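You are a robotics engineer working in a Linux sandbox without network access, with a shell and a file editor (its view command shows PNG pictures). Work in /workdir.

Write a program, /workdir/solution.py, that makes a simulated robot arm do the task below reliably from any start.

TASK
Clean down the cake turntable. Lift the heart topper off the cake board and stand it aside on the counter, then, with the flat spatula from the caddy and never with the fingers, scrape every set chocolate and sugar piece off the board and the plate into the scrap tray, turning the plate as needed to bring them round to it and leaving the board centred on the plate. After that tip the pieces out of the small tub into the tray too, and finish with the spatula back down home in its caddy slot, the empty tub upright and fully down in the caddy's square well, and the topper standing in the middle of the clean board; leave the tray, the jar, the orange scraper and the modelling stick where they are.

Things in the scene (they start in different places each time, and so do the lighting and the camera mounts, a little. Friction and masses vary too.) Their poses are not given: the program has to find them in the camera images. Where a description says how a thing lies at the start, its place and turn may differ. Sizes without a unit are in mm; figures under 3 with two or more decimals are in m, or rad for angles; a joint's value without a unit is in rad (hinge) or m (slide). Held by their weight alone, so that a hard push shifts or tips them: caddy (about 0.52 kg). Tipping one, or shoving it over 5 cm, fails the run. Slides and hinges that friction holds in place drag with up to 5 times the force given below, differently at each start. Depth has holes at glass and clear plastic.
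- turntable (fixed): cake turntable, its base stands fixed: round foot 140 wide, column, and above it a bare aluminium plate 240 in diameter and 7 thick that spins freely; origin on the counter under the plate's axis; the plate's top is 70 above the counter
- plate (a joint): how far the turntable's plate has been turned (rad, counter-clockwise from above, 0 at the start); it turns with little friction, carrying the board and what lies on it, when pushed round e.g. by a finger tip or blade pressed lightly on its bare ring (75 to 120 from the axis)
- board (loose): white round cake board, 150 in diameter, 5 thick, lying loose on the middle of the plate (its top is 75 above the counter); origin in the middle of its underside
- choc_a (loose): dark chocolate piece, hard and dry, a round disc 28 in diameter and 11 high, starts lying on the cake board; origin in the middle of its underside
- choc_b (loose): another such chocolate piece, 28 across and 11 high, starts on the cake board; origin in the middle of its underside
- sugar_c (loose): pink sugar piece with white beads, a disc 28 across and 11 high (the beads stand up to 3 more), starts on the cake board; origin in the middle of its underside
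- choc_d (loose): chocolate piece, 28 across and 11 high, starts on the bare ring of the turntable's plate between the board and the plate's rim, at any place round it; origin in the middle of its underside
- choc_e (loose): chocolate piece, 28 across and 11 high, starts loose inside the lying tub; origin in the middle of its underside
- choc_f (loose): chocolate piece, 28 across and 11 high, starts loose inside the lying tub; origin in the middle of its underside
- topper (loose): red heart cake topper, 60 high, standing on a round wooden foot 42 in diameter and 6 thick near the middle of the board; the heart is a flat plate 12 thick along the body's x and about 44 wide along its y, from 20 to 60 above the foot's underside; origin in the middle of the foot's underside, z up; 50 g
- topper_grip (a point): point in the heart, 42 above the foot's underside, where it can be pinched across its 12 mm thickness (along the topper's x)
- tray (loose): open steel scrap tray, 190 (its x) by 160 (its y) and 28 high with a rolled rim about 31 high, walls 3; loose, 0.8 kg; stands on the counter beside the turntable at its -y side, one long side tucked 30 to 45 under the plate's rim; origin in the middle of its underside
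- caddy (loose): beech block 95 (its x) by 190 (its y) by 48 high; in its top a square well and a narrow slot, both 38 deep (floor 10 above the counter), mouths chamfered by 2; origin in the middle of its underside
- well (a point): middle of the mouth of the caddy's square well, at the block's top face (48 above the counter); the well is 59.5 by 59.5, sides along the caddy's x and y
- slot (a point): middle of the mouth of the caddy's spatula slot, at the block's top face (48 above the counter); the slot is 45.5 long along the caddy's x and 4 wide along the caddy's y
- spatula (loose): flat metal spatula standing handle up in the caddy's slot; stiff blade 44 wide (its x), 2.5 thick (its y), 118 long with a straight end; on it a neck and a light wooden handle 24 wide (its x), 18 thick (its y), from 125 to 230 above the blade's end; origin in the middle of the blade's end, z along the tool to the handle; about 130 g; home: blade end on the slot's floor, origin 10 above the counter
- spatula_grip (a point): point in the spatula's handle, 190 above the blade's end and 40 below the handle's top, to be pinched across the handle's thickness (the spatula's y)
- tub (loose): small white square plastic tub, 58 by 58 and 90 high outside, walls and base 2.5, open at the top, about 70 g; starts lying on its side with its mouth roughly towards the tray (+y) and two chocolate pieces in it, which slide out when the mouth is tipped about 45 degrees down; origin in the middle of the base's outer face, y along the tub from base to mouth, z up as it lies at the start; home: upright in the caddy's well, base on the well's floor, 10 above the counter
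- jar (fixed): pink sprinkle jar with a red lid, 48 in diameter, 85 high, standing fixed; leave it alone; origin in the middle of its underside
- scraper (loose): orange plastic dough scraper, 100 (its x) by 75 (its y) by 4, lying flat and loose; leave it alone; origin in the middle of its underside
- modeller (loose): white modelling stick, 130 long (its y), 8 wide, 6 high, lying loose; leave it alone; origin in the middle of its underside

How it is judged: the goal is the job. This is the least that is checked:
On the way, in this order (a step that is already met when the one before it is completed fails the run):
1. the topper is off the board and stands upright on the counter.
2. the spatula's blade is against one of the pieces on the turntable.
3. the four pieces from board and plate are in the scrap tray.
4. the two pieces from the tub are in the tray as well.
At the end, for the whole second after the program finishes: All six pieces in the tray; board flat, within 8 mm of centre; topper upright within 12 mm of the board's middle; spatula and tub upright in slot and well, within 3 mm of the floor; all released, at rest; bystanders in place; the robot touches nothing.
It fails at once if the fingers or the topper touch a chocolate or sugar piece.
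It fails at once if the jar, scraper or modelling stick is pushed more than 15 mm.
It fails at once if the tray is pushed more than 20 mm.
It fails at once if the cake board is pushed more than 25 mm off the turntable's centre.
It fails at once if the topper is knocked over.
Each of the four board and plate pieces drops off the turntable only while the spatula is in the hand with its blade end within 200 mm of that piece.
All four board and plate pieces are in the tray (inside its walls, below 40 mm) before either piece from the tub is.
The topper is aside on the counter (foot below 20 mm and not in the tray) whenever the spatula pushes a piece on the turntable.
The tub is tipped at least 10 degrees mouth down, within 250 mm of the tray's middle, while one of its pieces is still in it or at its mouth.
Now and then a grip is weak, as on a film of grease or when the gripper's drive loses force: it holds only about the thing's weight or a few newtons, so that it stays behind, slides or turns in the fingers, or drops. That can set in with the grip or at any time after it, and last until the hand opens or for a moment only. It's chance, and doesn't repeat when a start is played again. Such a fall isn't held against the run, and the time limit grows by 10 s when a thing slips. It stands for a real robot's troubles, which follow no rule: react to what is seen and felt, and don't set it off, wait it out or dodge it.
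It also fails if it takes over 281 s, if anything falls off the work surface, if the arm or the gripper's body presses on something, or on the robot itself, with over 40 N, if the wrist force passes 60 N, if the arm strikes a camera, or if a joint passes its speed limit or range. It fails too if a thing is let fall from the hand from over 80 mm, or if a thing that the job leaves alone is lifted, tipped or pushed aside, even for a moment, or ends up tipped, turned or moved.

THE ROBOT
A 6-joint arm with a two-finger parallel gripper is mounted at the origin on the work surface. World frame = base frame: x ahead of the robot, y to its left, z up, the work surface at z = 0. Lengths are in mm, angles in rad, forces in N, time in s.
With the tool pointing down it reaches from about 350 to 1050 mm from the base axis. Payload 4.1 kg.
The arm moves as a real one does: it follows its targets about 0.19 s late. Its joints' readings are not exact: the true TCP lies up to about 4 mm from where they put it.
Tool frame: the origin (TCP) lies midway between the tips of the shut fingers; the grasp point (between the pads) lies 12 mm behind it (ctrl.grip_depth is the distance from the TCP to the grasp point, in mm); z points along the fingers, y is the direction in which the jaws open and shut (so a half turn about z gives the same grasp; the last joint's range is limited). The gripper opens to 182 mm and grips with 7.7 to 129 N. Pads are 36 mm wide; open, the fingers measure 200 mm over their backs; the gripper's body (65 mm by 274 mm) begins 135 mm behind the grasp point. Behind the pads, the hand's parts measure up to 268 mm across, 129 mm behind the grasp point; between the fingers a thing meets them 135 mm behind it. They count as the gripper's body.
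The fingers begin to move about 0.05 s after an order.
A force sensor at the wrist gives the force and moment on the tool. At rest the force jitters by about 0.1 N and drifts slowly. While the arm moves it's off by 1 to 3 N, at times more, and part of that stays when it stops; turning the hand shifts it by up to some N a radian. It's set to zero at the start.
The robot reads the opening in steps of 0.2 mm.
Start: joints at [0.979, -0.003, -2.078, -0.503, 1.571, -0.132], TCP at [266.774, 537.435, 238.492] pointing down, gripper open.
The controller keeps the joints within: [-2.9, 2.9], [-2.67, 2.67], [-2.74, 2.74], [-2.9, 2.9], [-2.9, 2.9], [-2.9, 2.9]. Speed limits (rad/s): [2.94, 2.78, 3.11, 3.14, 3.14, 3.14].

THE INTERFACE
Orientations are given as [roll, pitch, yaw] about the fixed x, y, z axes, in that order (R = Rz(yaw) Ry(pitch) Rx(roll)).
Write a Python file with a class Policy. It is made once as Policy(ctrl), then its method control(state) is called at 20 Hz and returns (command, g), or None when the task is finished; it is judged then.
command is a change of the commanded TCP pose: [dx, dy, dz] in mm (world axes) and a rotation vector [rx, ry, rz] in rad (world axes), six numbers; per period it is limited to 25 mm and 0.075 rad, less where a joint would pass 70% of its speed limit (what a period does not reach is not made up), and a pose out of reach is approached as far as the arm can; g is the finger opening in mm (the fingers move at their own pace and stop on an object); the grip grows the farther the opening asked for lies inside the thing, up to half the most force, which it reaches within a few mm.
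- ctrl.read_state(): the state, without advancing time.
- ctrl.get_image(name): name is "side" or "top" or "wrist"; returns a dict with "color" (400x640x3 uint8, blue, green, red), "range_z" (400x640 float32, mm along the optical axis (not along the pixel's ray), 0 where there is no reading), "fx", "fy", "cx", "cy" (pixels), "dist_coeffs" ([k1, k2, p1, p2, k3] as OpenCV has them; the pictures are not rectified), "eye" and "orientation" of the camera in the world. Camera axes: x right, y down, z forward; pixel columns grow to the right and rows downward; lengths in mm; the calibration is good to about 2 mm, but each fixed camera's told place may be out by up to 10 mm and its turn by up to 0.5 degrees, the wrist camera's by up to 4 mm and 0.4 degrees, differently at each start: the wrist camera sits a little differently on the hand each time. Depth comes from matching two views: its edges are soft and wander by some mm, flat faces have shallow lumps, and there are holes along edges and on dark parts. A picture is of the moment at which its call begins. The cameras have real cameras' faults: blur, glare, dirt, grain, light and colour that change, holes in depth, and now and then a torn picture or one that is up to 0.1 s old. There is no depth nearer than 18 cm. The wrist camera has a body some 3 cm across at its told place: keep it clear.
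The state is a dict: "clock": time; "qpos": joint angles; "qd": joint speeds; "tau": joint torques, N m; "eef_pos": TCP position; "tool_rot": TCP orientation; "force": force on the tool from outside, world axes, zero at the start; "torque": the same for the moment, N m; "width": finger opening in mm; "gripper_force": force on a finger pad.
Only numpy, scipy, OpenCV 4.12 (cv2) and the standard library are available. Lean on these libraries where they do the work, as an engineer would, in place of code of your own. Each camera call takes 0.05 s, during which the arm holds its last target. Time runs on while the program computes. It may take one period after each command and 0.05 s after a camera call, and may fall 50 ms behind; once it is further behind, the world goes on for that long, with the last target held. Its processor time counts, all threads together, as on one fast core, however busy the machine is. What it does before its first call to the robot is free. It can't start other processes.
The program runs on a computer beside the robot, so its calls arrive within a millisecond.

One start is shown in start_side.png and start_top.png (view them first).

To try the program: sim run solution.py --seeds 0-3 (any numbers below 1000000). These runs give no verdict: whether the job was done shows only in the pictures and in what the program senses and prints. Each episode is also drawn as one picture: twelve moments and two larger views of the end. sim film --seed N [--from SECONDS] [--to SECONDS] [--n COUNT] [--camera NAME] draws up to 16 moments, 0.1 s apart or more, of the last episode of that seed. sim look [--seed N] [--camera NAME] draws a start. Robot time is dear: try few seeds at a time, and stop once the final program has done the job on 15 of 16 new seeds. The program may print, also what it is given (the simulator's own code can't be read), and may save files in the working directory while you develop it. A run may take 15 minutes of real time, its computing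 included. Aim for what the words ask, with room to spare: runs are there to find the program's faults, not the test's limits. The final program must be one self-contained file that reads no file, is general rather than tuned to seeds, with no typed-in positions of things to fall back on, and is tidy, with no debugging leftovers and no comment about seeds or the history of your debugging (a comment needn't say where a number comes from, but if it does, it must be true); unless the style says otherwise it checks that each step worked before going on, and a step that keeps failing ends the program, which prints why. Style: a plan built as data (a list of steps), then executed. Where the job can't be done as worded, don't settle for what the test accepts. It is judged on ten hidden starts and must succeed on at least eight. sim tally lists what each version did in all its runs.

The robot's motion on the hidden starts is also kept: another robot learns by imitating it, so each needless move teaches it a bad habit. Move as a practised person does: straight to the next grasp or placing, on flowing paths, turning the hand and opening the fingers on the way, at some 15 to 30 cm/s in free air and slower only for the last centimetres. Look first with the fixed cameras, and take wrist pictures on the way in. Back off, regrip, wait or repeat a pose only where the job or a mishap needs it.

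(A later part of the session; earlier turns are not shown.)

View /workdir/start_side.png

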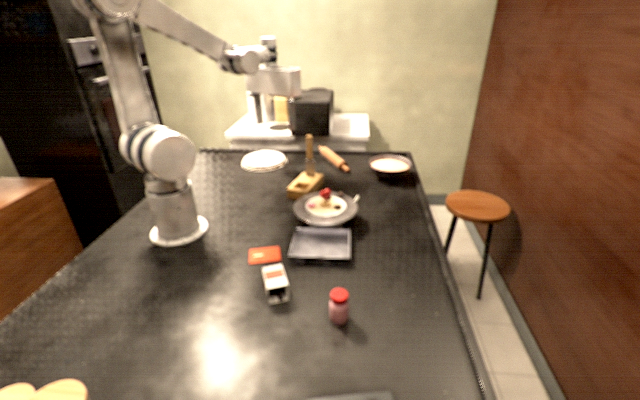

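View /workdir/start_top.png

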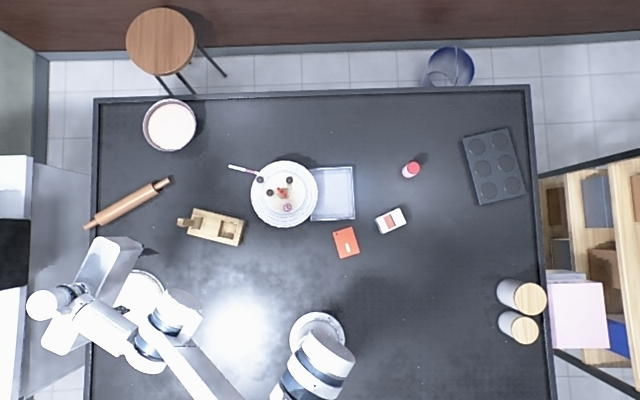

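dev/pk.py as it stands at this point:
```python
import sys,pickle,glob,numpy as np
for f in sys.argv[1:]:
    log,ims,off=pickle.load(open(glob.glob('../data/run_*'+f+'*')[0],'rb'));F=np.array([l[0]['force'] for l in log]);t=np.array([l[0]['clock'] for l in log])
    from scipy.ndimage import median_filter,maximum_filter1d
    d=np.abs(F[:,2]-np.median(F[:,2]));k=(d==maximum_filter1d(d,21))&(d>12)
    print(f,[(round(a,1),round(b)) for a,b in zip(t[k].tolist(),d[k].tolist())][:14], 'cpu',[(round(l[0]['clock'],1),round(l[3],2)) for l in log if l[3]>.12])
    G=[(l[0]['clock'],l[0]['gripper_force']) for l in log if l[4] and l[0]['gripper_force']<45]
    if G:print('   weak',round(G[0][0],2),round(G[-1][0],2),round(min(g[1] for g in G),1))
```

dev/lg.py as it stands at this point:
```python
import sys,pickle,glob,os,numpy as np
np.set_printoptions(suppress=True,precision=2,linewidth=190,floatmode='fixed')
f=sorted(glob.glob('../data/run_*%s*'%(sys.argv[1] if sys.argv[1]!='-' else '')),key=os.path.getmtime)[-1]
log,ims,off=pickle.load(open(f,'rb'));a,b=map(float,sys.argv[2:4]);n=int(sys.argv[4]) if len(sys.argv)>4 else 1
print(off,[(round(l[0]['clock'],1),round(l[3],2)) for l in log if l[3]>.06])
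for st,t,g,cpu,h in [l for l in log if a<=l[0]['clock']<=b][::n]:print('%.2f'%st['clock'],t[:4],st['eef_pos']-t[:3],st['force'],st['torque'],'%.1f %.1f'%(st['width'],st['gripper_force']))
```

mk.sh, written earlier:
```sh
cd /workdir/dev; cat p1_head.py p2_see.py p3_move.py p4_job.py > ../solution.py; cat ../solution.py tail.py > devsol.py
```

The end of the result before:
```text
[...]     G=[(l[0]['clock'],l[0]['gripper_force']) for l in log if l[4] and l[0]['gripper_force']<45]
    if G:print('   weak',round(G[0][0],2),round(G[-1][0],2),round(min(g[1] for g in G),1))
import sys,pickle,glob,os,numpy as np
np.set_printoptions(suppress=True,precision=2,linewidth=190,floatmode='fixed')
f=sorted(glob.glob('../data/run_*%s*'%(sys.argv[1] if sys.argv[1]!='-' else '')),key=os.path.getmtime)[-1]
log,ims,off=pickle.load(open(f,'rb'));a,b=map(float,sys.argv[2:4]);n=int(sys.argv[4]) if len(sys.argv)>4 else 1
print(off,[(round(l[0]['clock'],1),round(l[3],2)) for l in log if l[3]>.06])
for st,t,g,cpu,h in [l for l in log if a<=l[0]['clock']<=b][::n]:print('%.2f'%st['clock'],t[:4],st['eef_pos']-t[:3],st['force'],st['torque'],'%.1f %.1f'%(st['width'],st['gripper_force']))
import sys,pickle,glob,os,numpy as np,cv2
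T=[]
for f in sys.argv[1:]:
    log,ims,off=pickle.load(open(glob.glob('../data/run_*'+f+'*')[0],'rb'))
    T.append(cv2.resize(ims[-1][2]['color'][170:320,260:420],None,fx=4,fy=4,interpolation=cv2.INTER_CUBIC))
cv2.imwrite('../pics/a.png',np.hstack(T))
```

```bash
cd /workdir/dev; ls -t ../data/run_* | head -8; for f in $(ls -t ../data/run_* | head -6 | sed 's/.*run_//;s/.pkl//'); do python pk.py $f; done; cat ed.py mk.sh
```

```text
../data/run_223515_3704.pkl
../data/run_223515_3703.pkl
../data/run_223262_27726.pkl
../data/run_223262_27725.pkl
../data/run_223262_27733.pkl
../data/run_223262_27727.pkl
../data/run_222795_20014.pkl
../data/run_222794_20017.pkl
223515_3704 [(16.5, 16), (29.6, 20), (30.4, 17), (48.0, 13), (61.4, 24), (63.8, 14), (65.9, 13), (68.0, 13)] cpu [(0.1, 2.06), (33.6, 0.14), (41.8, 0.15), (58.5, 0.23)]
   weak 5.7 56.45 0.0
223515_3703 [] cpu [(0.1, 2.58)]
   weak 6.02 6.37 0.0
223262_27726 [(8.7, 13), (19.4, 14), (20.1, 19), (25.4, 35), (27.9, 13), (68.7, 26), (78.3, 17)] cpu [(0.1, 1.19), (11.4, 0.13), (23.0, 0.12), (44.1, 0.16), (65.5, 0.14), (71.4, 0.23)]
   weak 15.03 15.08 9.6
223262_27725 [(10.8, 47), (20.3, 21), (22.7, 32), (49.8, 20), (50.7, 16), (63.3, 12), (72.2, 12)] cpu [(0.1, 0.94), (18.0, 0.13), (23.6, 0.13), (43.9, 0.14), (47.9, 0.12), (60.1, 0.14), (65.7, 0.17)]
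   weak 6.38 6.47 3.2
223262_27733 [(8.8, 15), (18.3, 23), (58.4, 17)] cpu [(0.1, 1.55), (11.6, 0.15), (16.0, 0.16), (33.7, 0.13), (55.0, 0.19)]
223262_27727 [] cpu [(0.1, 1.0), (16.9, 0.16), (27.0, 0.14), (42.6, 0.12), (52.4, 0.19), (58.4, 0.15)]
   weak 13.39 13.49 7.0
def sub(f,*pairs):
    s=open(f).read()
    for a,b in zip(pairs[::2],pairs[1::2]):
        assert s.count(a)==1,(s.count(a),a)
        s=s.replace(a,b)
    open(f,'w').write(s)
def between(f,a,b,new):
    s=open(f).read();i=s.index(a);j=s.index(b,i)
    open(f,'w').write(s[:i]+new+s[j:])
cd /workdir/dev; cat p1_head.py p2_see.py p3_move.py p4_plan.py p5_job.py > ../solution.py; cat ../solution.py tail.py > devsol.py
```

```bash
cd /workdir/dev; python lg.py 27726 24.4 28.4; python lg.py 27725 21.7 24.0; python lg.py 27726 68 69.2
```

```text
[0.83 1.18 0.00] [(0.1, 1.19), (11.4, 0.13), (15.5, 0.07), (19.7, 0.06), (20.1, 0.06), (23.0, 0.12), (29.6, 0.06), (33.1, 0.06), (36.1, 0.1), (39.7, 0.11), (44.1, 0.16), (47.2, 0.09), (55.6, 0.1), (65.5, 0.14), (71.4, 0.23), (79.8, 0.11)]
24.43 [471.44  64.79 257.84   0.26] [-0.94 -0.33  3.27] [-2.22  4.52 -1.76] [ 0.01  0.02 -0.05] 17.8 64.5
24.48 [471.44  64.79 257.29   0.26] [-0.81 -0.34  2.63] [-2.13  4.61 -0.99] [ 0.01  0.01 -0.06] 17.8 64.5
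24.53 [471.44  64.79 256.74   0.26] [-0.56 -0.35  2.47] [-2.43  4.59 -1.09] [ 0.01  0.02 -0.07] 17.8 64.5
24.58 [471.44  64.79 256.19   0.26] [-0.32 -0.40  2.55] [-2.30  4.49 -1.11] [ 0.01  0.01 -0.06] 17.8 64.5
24.63 [471.44  64.79 255.64   0.26] [-0.10 -0.42  2.72] [-2.36  4.71 -1.06] [ 0.01  0.01 -0.06] 17.8 64.5
24.68 [471.44  64.79 255.09   0.26] [-0.01 -0.44  2.79] [-2.22  4.29 -1.43] [ 0.00 -0.00 -0.06] 17.8 64.5
24.73 [471.44  64.79 254.54   0.26] [ 0.02 -0.44  2.79] [-2.50  4.41 -1.36] [ 0.00  0.02 -0.06] 17.8 64.5
24.78 [471.44  64.79 253.99   0.26] [ 0.03 -0.46  2.74] [-2.85  3.98 -1.44] [ 0.01  0.01 -0.04] 17.8 64.5
24.83 [471.44  64.79 253.44   0.26] [ 0.03 -0.46  2.73] [-2.58  4.51 -0.71] [ 0.02  0.01 -0.06] 17.8 64.5
24.88 [471.44  64.79 252.89   0.26] [-0.02 -0.45  2.63] [-2.23  4.60 -0.68] [ 0.01  0.02 -0.07] 17.8 64.5
24.93 [471.44  64.79 252.34   0.26] [ 0.00 -0.48  2.63] [-2.42  4.62 -1.27] [ 0.01  0.02 -0.06] 17.8 64.5
24.98 [471.44  64.79 251.79   0.26] [-0.01 -0.48  2.59] [-1.93  4.87 -1.01] [ 0.02  0.02 -0.07] 17.8 64.5
25.03 [471.44  64.79 255.37   0.26] [ 0.04 -0.47 -1.50] [-2.07  5.19  2.91] [ 0.04  0.09 -0.06] 17.8 64.5
25.08 [471.44  64.79 253.87   0.26] [ 0.50 -0.49 -0.05] [-3.27  5.06  6.61] [ 0.10  0.72 -0.08] 17.8 64.5
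25.13 [471.87  64.89 253.54   0.26] [ 0.20 -0.58  0.23] [-3.79  4.90  8.63] [ 0.13  0.86 -0.07] 17.8 64.5
25.18 [473.14  65.18 253.48   0.24] [-1.06 -0.87  0.30] [-3.83  4.95  8.49] [ 0.16  0.85 -0.08] 17.8 64.5
25.23 [475.26  65.66 253.46   0.22] [-3.20 -1.37  0.32] [-3.88  4.94  8.68] [ 0.15  0.86 -0.08] 17.8 64.5
25.28 [478.25  66.24 253.53   0.19] [-6.19 -1.94  0.22] [-4.03  4.94  9.44] [ 0.14  0.89 -0.08] 17.8 64.5
25.33 [482.09  66.87 255.33   0.15] [-9.75 -2.56 -1.68] [-4.17  5.19 19.81] [ 0.18  1.13 -0.01] 17.8 64.5
25.38 [486.25  67.37 257.59   0.11] [-12.81  -3.07  -4.05] [-3.43  5.70 34.30] [ 0.66  1.05 -0.01] 17.8 64.5
25.43 [490.47  67.69 258.43   0.07] [-15.35  -3.38  -4.86] [-3.61  7.41 33.00] [1.19 1.03 0.01] 17.8 64.5
25.48 [494.71  67.81 257.98   0.02] [-17.67  -3.55  -4.37] [-4.18  9.11 23.49] [ 1.39  1.05 -0.02] 17.8 64.5
25.53 [498.94  67.75 256.87  -0.02] [-19.46  -3.58  -3.21] [-5.00  8.37 14.61] [ 1.13  1.19 -0.03] 17.8 64.5
25.58 [503.17  67.52 256.76  -0.06] [-20.82  -3.42  -3.12] [-4.47  8.19 13.26] [ 1.09  1.02 -0.04] 17.8 64.5
25.63 [507.38  67.10 257.90  -0.11] [-21.82  -3.09  -4.33] [-3.84  8.83 19.17] [ 1.25  0.90 -0.01] 17.8 64.5
25.68 [511.58  66.51 257.68  -0.15] [-22.16  -2.29  -4.08] [-2.91  8.26 16.02] [ 1.19  0.76 -0.03] 17.8 64.5
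25.73 [515.74  65.74 258.08  -0.19] [-22.24  -1.48  -4.53] [-4.24  8.53 17.34] [ 1.35  0.72 -0.04] 17.8 64.5
25.78 [519.87  64.80 257.90  -0.24] [-22.32  -0.54  -4.35] [-3.33  8.56 14.95] [ 1.40  0.62 -0.01] 17.8 64.5
25.83 [523.95  63.66 257.90  -0.28] [-22.39   0.54  -4.35] [-3.12  8.45 13.96] [ 1.37  0.45 -0.00] 17.8 64.5
25.88 [527.97  62.34 257.85  -0.32] [-22.46   1.72  -4.33] [-2.90  9.12 13.12] [ 1.19  0.41 -0.00] 17.8 64.5
25.93 [531.94  60.85 257.98  -0.37] [-22.44   3.08  -4.46] [-3.36  9.14 13.17] [ 0.87  0.32 -0.00] 17.8 64.5
25.98 [535.84  59.20 258.11  -0.41] [-22.35   4.57  -4.59] [-2.17  8.06 13.29] [0.37 0.35 0.03] 17.8 64.5
26.03 [539.66  57.38 258.04  -0.45] [-22.26   6.13  -4.56] [-1.15  7.75 12.46] [-0.13  0.45  0.04] 17.8 64.5
26.08 [543.41  55.41 258.12  -0.50] [-22.07   7.28  -4.64] [-2.53  8.22 12.44] [-0.21  0.44  0.03] 17.8 64.5
26.13 [547.07  53.27 258.05  -0.54] [-21.81   8.21  -4.57] [-2.71  9.16 11.56] [-0.01  0.41  0.01] 17.8 64.5
26.18 [550.62  50.98 258.06  -0.58] [-21.51   9.04  -4.63] [-2.23  9.04 11.59] [0.26 0.29 0.03] 17.8 64.4
26.23 [554.07  48.52 257.98  -0.63] [-21.10   9.86  -4.51] [-1.91 10.21 10.59] [0.56 0.20 0.01] 17.8 64.5
26.28 [557.41  45.91 257.81  -0.67] [-20.70  10.67  -4.40] [-1.10  9.47  9.89] [0.82 0.03 0.01] 17.8 64.5
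26.33 [560.64  43.17 257.78  -0.71] [-20.23  11.45  -4.39] [-0.99 12.02  9.82] [ 1.08 -0.10  0.00] 17.8 64.5
26.38 [563.75  40.30 257.94  -0.76] [-19.69  12.16  -4.55] [-0.54 11.59 10.69] [ 1.31 -0.20 -0.00] 17.8 64.5
26.43 [566.73  37.30 257.75  -0.80] [-19.12  12.99  -4.38] [ 0.62 12.60  9.64] [ 1.31 -0.31 -0.02] 17.8 64.5
26.48 [569.59  34.17 257.81  -0.84] [-18.52  13.84  -4.45] [ 0.57 12.63 10.04] [ 1.27 -0.33  0.00] 17.8 64.5
26.53 [572.31  30.92 257.80  -0.89] [-17.92  14.55  -4.47] [ 0.16 13.24 10.11] [ 1.37 -0.50 -0.00] 17.8 64.5
26.58 [574.87  27.55 257.45  -0.93] [-17.27  15.27  -4.11] [ 0.85 13.52  8.13] [ 1.42 -0.62  0.00] 17.8 64.5
26.63 [577.28  24.07 257.49  -0.97] [-16.58  15.96  -4.18] [ 1.70 13.47  8.83] [ 1.51 -0.77  0.01] 17.8 64.6
26.68 [579.54  20.49 257.65  -1.02] [-15.85  16.61  -4.32] [ 2.66 14.44  9.81] [ 1.57 -0.90  0.01] 17.8 64.6
26.73 [581.65  16.82 257.66  -1.06] [-15.07  17.20  -4.34] [ 1.81 14.35  9.91] [ 1.62 -0.99 -0.01] 17.8 64.6
26.78 [583.61  13.06 257.51  -1.10] [-14.30  17.80  -4.21] [ 2.38 15.46  9.23] [ 1.67 -1.12 -0.00] 17.8 64.6
26.83 [585.40   9.22 257.30  -1.15] [-13.52  18.33  -3.98] [ 4.02 15.20  8.12] [ 1.73 -1.32 -0.00] 17.8 64.6
26.88 [587.03   5.31 257.52  -1.19] [-12.79  18.77  -4.23] [ 2.46 14.37  9.78] [ 1.59 -1.14  0.01] 17.8 64.6
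26.93 [588.48   1.33 257.44  -1.23] [-12.00  19.11  -4.16] [ 2.63 14.33  9.44] [ 1.42 -1.17 -0.01] 17.8 64.6
26.98 [589.74  -2.71 257.57  -1.27] [-11.15  19.50  -4.29] [ 2.91 14.74 10.21] [ 1.36 -1.15 -0.01] 17.8 64.6
27.03 [590.83  -6.80 257.43  -1.32] [-10.33  19.82  -4.17] [ 4.25 13.99  9.50] [ 1.34 -1.18 -0.01] 17.8 64.6
27.08 [591.75 -10.93 257.34  -1.36] [-9.51 20.08 -4.09] [ 4.77 12.71  9.18] [ 1.27 -1.24 -0.01] 17.8 64.6
27.13 [592.49 -15.10 257.37  -1.40] [-8.67 20.33 -4.10] [ 5.53 14.00  9.36] [ 1.21 -1.26 -0.01] 17.8 64.6
27.18 [593.06 -19.30 257.40  -1.45] [-7.83 20.54 -4.17] [ 5.78 13.87  9.80] [ 1.14 -1.27 -0.00] 17.8 64.5
27.23 [593.45 -23.52 257.36  -1.49] [-6.96 20.72 -4.11] [ 5.50 13.28  9.53] [ 1.10 -1.30  0.00] 17.8 64.5
27.28 [593.66 -27.75 257.20  -1.53] [-6.10 20.83 -3.95] [ 5.96 13.95  8.72] [ 1.04 -1.31  0.01] 17.8 64.5
27.33 [593.65 -31.98 257.20  -1.58] [-5.23 20.94 -3.96] [ 6.85 14.07  8.97] [ 0.99 -1.36 -0.00] 17.8 64.5
27.38 [593.48 -36.21 257.21  -1.62] [-4.30 20.98 -3.93] [ 6.94 13.06  9.00] [ 0.93 -1.34  0.01] 17.8 64.5
27.43 [593.12 -40.43 257.17  -1.66] [-3.43 21.04 -3.96] [ 6.51 14.49  9.32] [ 0.87 -1.37  0.01] 17.8 64.5
27.48 [592.58 -44.63 257.38  -1.71] [-2.53 21.02 -4.19] [ 7.42 14.14 10.68] [ 0.82 -1.37  0.01] 17.8 64.5
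27.53 [591.87 -48.81 257.20  -1.75] [-1.64 20.98 -3.98] [ 6.96 13.39  9.39] [ 0.77 -1.38  0.02] 17.8 64.5
27.58 [590.98 -52.95 257.16  -1.79] [-0.76 20.89 -3.93] [ 6.81 12.49  9.25] [ 0.71 -1.43  0.04] 17.8 64.5
27.63 [589.92 -57.05 257.15  -1.84] [ 0.06 20.78 -3.94] [ 6.96 12.94  9.41] [ 0.63 -1.43  0.04] 17.8 64.5
27.68 [588.67 -61.09 257.19  -1.88] [ 1.06 20.61 -3.97] [ 7.69 12.98  9.64] [ 0.60 -1.29  0.04] 17.8 64.5
27.73 [587.24 -65.08 256.97  -1.92] [ 2.18 20.34 -3.74] [ 6.94 12.24  8.44] [ 0.61 -1.05  0.03] 17.8 64.5
27.78 [585.64 -69.00 257.16  -1.97] [ 3.45 20.06 -3.93] [ 7.67 13.17  9.79] [ 0.70 -0.65  0.02] 17.8 64.5
27.83 [583.87 -72.85 257.36  -2.01] [ 4.85 19.67 -4.13] [ 6.89 13.57 10.85] [ 0.89 -0.09  0.03] 17.8 64.5
27.88 [581.95 -76.62 257.64  -2.05] [ 6.35 19.25 -4.44] [ 3.75 13.59 12.38] [1.16 0.63 0.02] 17.8 64.5
27.93 [579.86 -80.31 255.48  -2.10] [ 7.87 18.66 -2.17] [ 5.23 10.49 -1.49] [-0.05 -0.04  0.09] 17.8 64.5
27.98 [577.63 -83.90 255.41  -2.14] [ 9.32 18.08 -1.81] [ 6.73  9.63 -0.43] [-0.06 -0.04  0.08] 17.8 64.5
28.03 [575.24 -87.40 254.89  -2.18] [10.22 17.59 -1.41] [ 6.74 10.58 -1.45] [-0.02 -0.05  0.09] 17.8 64.5
28.08 [572.68 -90.78 256.03  -2.23] [11.01 17.27 -2.79] [ 7.14 13.01  9.25] [ 1.54 -0.61  0.11] 17.8 64.5
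28.13 [569.98 -94.04 255.99  -2.27] [11.97 16.67 -2.74] [ 5.59 10.77  9.10] [0.37 0.27 0.06] 17.8 64.5
28.18 [567.15 -97.19 256.39  -2.31] [12.89 16.17 -3.14] [ 6.35 11.24 11.38] [0.90 0.21 0.14] 17.8 64.5
28.23 [ 564.19 -100.21  255.71   -2.36] [13.61 15.62 -2.43] [ 6.24 11.39  7.27] [0.82 0.18 0.14] 17.8 64.5
28.28 [ 561.10 -103.11  255.16   -2.40] [14.24 15.08 -1.90] [ 6.96 10.71  4.90] [0.74 0.12 0.14] 17.8 64.5
28.33 [ 557.89 -105.88  254.98   -2.44] [14.89 14.49 -1.70] [ 7.89 10.27  4.79] [0.74 0.04 0.14] 17.8 64.5
28.38 [ 554.57 -108.50  255.17   -2.48] [15.54 13.87 -1.89] [ 8.07 10.81  6.74] [ 0.73 -0.02  0.15] 17.8 64.5
[ 0.31 -1.02  0.00] [(0.1, 0.94), (11.1, 0.06), (13.5, 0.11), (18.0, 0.13), (23.6, 0.13), (26.7, 0.1), (29.9, 0.09), (33.2, 0.08), (37.6, 0.11), (40.5, 0.1), (43.9, 0.14), (47.9, 0.12), (51.0, 0.09), (60.1, 0.14), (65.7, 0.17), (73.6, 0.09)]
21.73 [499.33  10.67 250.46   1.13] [13.95 16.58 -0.18] [-2.89  3.13 10.01] [ 1.05  1.20 -0.01] 17.8 64.5
21.77 [497.63   6.84 250.50   1.17] [13.27 16.97 -0.20] [-2.20  2.55  9.99] [ 1.05  1.29 -0.01] 17.8 64.6
21.82 [496.09   2.93 250.49   1.22] [12.51 17.36 -0.18] [-1.51  3.34  9.79] [0.94 1.23 0.00] 17.8 64.5
21.88 [494.72  -1.03 250.54   1.26] [11.73 17.71 -0.21] [-2.10  2.21  9.85] [ 0.82  1.16 -0.02] 17.8 64.5
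21.93 [493.51  -5.04 250.31   1.30] [10.91 18.02  0.03] [-2.57  3.39  8.49] [ 0.72  1.09 -0.02] 17.8 64.5
21.98 [492.49  -9.11 249.95   1.34] [10.10 18.27  0.40] [-2.03  3.03  6.62] [ 0.67  1.04 -0.01] 17.8 64.5
22.02 [491.64 -13.22 250.10   1.39] [ 9.29 18.52  0.26] [-2.85  1.64  7.95] [ 0.63  1.07 -0.03] 17.8 64.5
22.07 [490.97 -17.36 250.04   1.43] [ 8.50 18.69  0.30] [-3.75  2.17  7.98] [ 0.61  1.18 -0.02] 17.8 64.5
22.12 [490.47 -21.52 250.12   1.47] [ 7.74 18.84  0.20] [-4.62  1.03  8.77] [ 0.55  1.29 -0.04] 17.8 64.5
22.18 [490.14 -25.70 250.27   1.52] [ 7.00 18.98  0.08] [-4.05  2.03  9.57] [ 0.56  1.36 -0.02] 17.8 64.5
22.23 [490.01 -29.89 250.34   1.56] [ 6.18 19.06  0.01] [-4.44  1.80  9.93] [ 0.47  1.35 -0.03] 17.8 64.5
22.27 [490.05 -34.09 250.31   1.60] [ 5.32 19.12  0.03] [-5.81  1.25  9.71] [ 0.43  1.29 -0.05] 17.8 64.5
22.32 [490.27 -38.28 250.08   1.64] [ 4.45 19.15  0.27] [-6.36  2.12  8.36] [ 0.38  1.18 -0.03] 17.8 64.5
22.38 [490.67 -42.45 249.83   1.69] [ 3.59 19.13  0.53] [-3.86  0.46  7.14] [ 0.34  1.09 -0.04] 17.8 64.5
22.43 [491.24 -46.61 249.73   1.73] [ 2.72 19.09  0.60] [-3.70  1.48  7.19] [ 0.30  0.95 -0.03] 17.8 64.5
22.48 [491.92 -50.37 249.49   1.77] [ 1.80 18.66  0.85] [-3.50  2.49  6.27] [ 0.29  0.75 -0.04] 17.8 64.5
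22.52 [492.55 -53.28 249.47   1.80] [ 0.89 17.47  0.86] [-3.73  2.73  6.78] [ 0.35  0.28 -0.02] 17.8 64.4
22.57 [493.07 -55.35 248.97   1.82] [ 0.07 15.53  1.36] [-1.37  1.39  4.60] [ 0.45 -0.41  0.00] 17.8 64.5
22.62 [493.38 -56.59 249.29   1.83] [-0.50 12.97  1.03] [-0.42  2.62  7.28] [ 0.69 -1.33  0.01] 17.8 64.6
22.68 [493.49 -57.01 252.16   1.84] [-0.67  9.91 -2.03] [ 2.20  3.44 24.21] [ 0.89 -2.84  0.02] 17.8 64.7
22.73 [493.49 -57.01 253.68   1.84] [-0.25  6.82 -3.58] [ 1.94  3.58 31.59] [ 1.18 -2.52  0.10] 17.8 64.7
22.77 [493.49 -57.01 253.60   1.84] [ 0.04  4.43 -3.47] [ 2.90  3.20 24.97] [ 1.50 -2.99  0.11] 17.8 64.7
22.82 [493.49 -57.01 251.41   1.84] [ 0.17  2.61 -1.18] [0.86 1.55 9.65] [ 0.71 -2.04  0.00] 17.8 64.6
22.88 [493.49 -57.01 251.39   1.84] [ 0.08  1.51 -1.15] [-0.05  2.32  9.45] [ 0.63 -1.63 -0.05] 17.8 64.6
22.93 [493.49 -57.01 252.14   1.84] [-0.13  0.85 -1.85] [-0.96  1.84  8.62] [ 0.67 -1.24 -0.03] 17.8 64.6
22.98 [493.49 -57.01 254.38   1.84] [-0.20  0.49 -4.09] [-0.55  1.90  8.55] [ 0.63 -1.29 -0.03] 17.8 64.6
23.02 [493.49 -57.01 258.13   1.84] [-0.27  0.31 -7.88] [-0.64  1.36 10.44] [ 0.59 -1.36 -0.06] 17.8 64.6
23.07 [493.49 -57.01 263.38   1.84] [ -0.53   0.26 -13.06] [-0.99  0.70  5.40] [ 0.33 -1.11 -0.04] 17.8 64.5
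23.12 [493.49 -57.01 269.75   1.84] [ -1.28   0.34 -19.27] [-3.95  0.36 -2.48] [ 0.02  0.15 -0.04] 17.8 64.4
23.18 [493.49 -57.01 274.99   1.84] [ -1.70   0.38 -23.20] [-4.10 -0.58 -3.22] [-0.01  0.14 -0.05] 17.8 64.5
23.23 [493.49 -57.01 278.74   1.84] [ -1.41   0.27 -23.58] [-3.23 -0.62 -2.37] [-0.02  0.11 -0.04] 17.8 64.5
23.27 [493.49 -57.01 280.99   1.84] [ -0.65   0.05 -20.63] [-3.06  0.41 -3.25] [-0.00  0.13 -0.05] 17.8 64.5
23.32 [493.49 -57.01 281.74   1.84] [  0.32  -0.20 -15.21] [-2.82  0.75 -1.14] [-0.01  0.09 -0.06] 17.8 64.5
23.38 [493.49 -57.01 281.74   1.84] [ 1.20 -0.45 -9.19] [-4.19  0.54 -0.64] [-0.00  0.10 -0.04] 17.8 64.5
23.43 [493.49 -57.01 281.74   1.84] [ 1.73 -0.60 -4.32] [-3.74  0.16 -0.97] [-0.00  0.09 -0.04] 17.8 64.5
23.48 [493.49 -57.01 281.74   1.84] [ 1.94 -0.65 -1.01] [-3.28  0.48  0.10] [-0.00  0.11 -0.04] 17.8 64.5
23.52 [493.49 -57.01 281.74   1.84] [ 1.72 -0.61  0.61] [-3.70  0.08 -0.60] [ 0.00  0.12 -0.05] 17.8 64.5
23.57 [493.51 -57.02 282.60   1.84] [ 1.23 -0.47  0.11] [-3.50  0.31 -0.64] [ 0.01  0.12 -0.06] 17.8 64.5
23.68 [493.70 -57.11 285.02   1.84] [ 0.12 -0.12 -2.91] [-3.63 -0.24 -1.10] [-0.01  0.11 -0.06] 17.8 64.5
23.73 [494.32 -57.41 287.12   1.82] [-0.80  0.26 -5.21] [-3.70 -0.24 -1.20] [-0.00  0.10 -0.05] 17.8 64.5
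23.77 [495.49 -57.96 287.98   1.81] [-2.32  0.96 -6.23] [-3.92  0.07 -1.74] [-0.01  0.13 -0.04] 17.8 64.5
23.82 [497.26 -58.81 288.00   1.78] [-4.16  1.82 -5.68] [-3.94  0.73 -2.00] [ 0.02  0.15 -0.04] 17.8 64.5
23.88 [499.60 -59.93 288.00   1.74] [-6.11  2.80 -4.42] [-4.10  0.53 -2.12] [ 0.02  0.16 -0.04] 17.8 64.4
23.93 [502.51 -61.32 288.00   1.69] [-7.84  3.87 -2.37] [-3.82  0.37 -1.61] [ 0.00  0.18 -0.05] 17.8 64.5
23.98 [505.99 -62.98 288.00   1.63] [-9.53  5.03 -0.19] [-2.94  0.48 -1.21] [ 0.01  0.13 -0.03] 17.8 64.4
[0.83 1.18 0.00] [(0.1, 1.19), (11.4, 0.13), (15.5, 0.07), (19.7, 0.06), (20.1, 0.06), (23.0, 0.12), (29.6, 0.06), (33.1, 0.06), (36.1, 0.1), (39.7, 0.11), (44.1, 0.16), (47.2, 0.09), (55.6, 0.1), (65.5, 0.14), (71.4, 0.23), (79.8, 0.11)]
68.03 [378.76 292.40  79.16  -0.32] [ 0.08 -0.76  3.25] [3.60 6.55 3.29] [-0.57 -1.68 -0.10] 57.7 64.4
68.08 [378.76 292.40  78.76  -0.32] [ 0.03 -0.75  2.50] [3.81 7.15 4.01] [-0.44 -1.62 -0.28] 57.7 64.4
68.13 [378.76 292.40  78.36  -0.32] [ 0.07 -0.74  2.13] [3.86 6.83 3.23] [-0.52 -1.64 -0.17] 57.7 64.4
68.18 [378.76 292.40  77.96  -0.32] [ 0.14 -0.74  1.96] [3.79 6.53 3.13] [-0.59 -1.67 -0.05] 57.7 64.4
68.23 [378.76 292.40  77.56  -0.32] [ 0.23 -0.75  1.91] [3.24 6.16 3.19] [-0.60 -1.67 -0.06] 57.7 64.4
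68.28 [378.76 292.40  77.16  -0.32] [ 0.27 -0.71  1.91] [3.56 6.23 3.45] [-0.60 -1.67 -0.04] 57.7 64.4
68.33 [378.76 292.40  76.76  -0.32] [ 0.31 -0.71  1.92] [3.51 6.29 3.40] [-0.59 -1.67 -0.05] 57.7 64.4
68.38 [378.76 292.40  76.36  -0.32] [ 0.33 -0.72  1.90] [3.68 6.12 3.22] [-0.60 -1.67 -0.06] 57.7 64.4
68.43 [378.76 292.40  75.96  -0.32] [ 0.34 -0.72  1.90] [3.66 6.29 3.27] [-0.61 -1.67 -0.05] 57.7 64.4
68.48 [378.76 292.40  75.56  -0.32] [ 0.30 -0.70  1.87] [3.38 6.02 3.42] [-0.60 -1.67 -0.05] 57.7 64.4
68.53 [378.76 292.40  75.16  -0.32] [ 0.32 -0.71  1.84] [3.15 6.04 3.34] [-0.60 -1.67 -0.06] 57.7 64.4
68.58 [378.76 292.40  74.76  -0.32] [ 0.30 -0.72  1.82] [3.06 5.81 3.14] [-0.60 -1.67 -0.04] 57.7 64.4
68.63 [378.76 292.40  77.73  -0.32] [ 0.24 -0.70 -1.50] [ 4.35  5.79 13.79] [-0.04  0.70 -0.09] 57.7 64.4
68.68 [378.76 292.40  76.23  -0.32] [ 0.27 -0.66 -0.02] [ 6.68  5.48 25.21] [ 0.56  3.16 -0.11] 57.7 64.4
68.73 [378.76 292.40  76.23  -0.32] [ 0.25 -0.67 -0.06] [ 6.63  5.21 25.43] [ 0.58  3.20 -0.11] 57.7 64.4
68.78 [378.76 292.40  76.23  -0.32] [ 0.25 -0.66 -0.03] [ 6.54  5.32 25.38] [ 0.57  3.21 -0.10] 57.7 64.4
68.83 [378.76 292.40  76.23  -0.32] [ 0.20 -0.71 -0.16] [3.50 6.35 4.29] [-0.53 -1.52 -0.09] 63.3 0.0
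68.88 [378.76 292.40  76.23  -0.32] [ 0.16 -0.73 -0.17] [2.41 5.50 3.37] [-0.57 -1.53 -0.02] 70.2 0.0
68.93 [378.76 292.40  76.23  -0.32] [ 0.12 -0.76 -0.20] [2.64 5.72 3.56] [-0.58 -1.53 -0.03] 72.6 0.0
68.98 [378.76 292.40  76.23  -0.32] [ 0.14 -0.76 -0.19] [2.84 5.78 3.93] [-0.55 -1.52 -0.05] 73.5 0.0
69.03 [379.31 292.22  76.84  -0.32] [-0.39 -0.54 -0.80] [3.09 6.17 4.11] [-0.55 -1.51 -0.05] 73.9 0.0
69.08 [380.97 291.66  78.69  -0.32] [-2.00  0.00 -2.62] [3.28 6.28 4.14] [-0.54 -1.51 -0.06] 73.9 0.0
69.13 [383.73 290.74  81.77  -0.32] [-4.78  0.91 -5.70] [3.25 6.19 4.33] [-0.53 -1.50 -0.07] 73.9 0.0
69.18 [387.60 289.45  86.08  -0.32] [-8.42  2.25 -9.96] [2.77 5.78 3.47] [-0.57 -1.52 -0.02] 73.9 0.0
```

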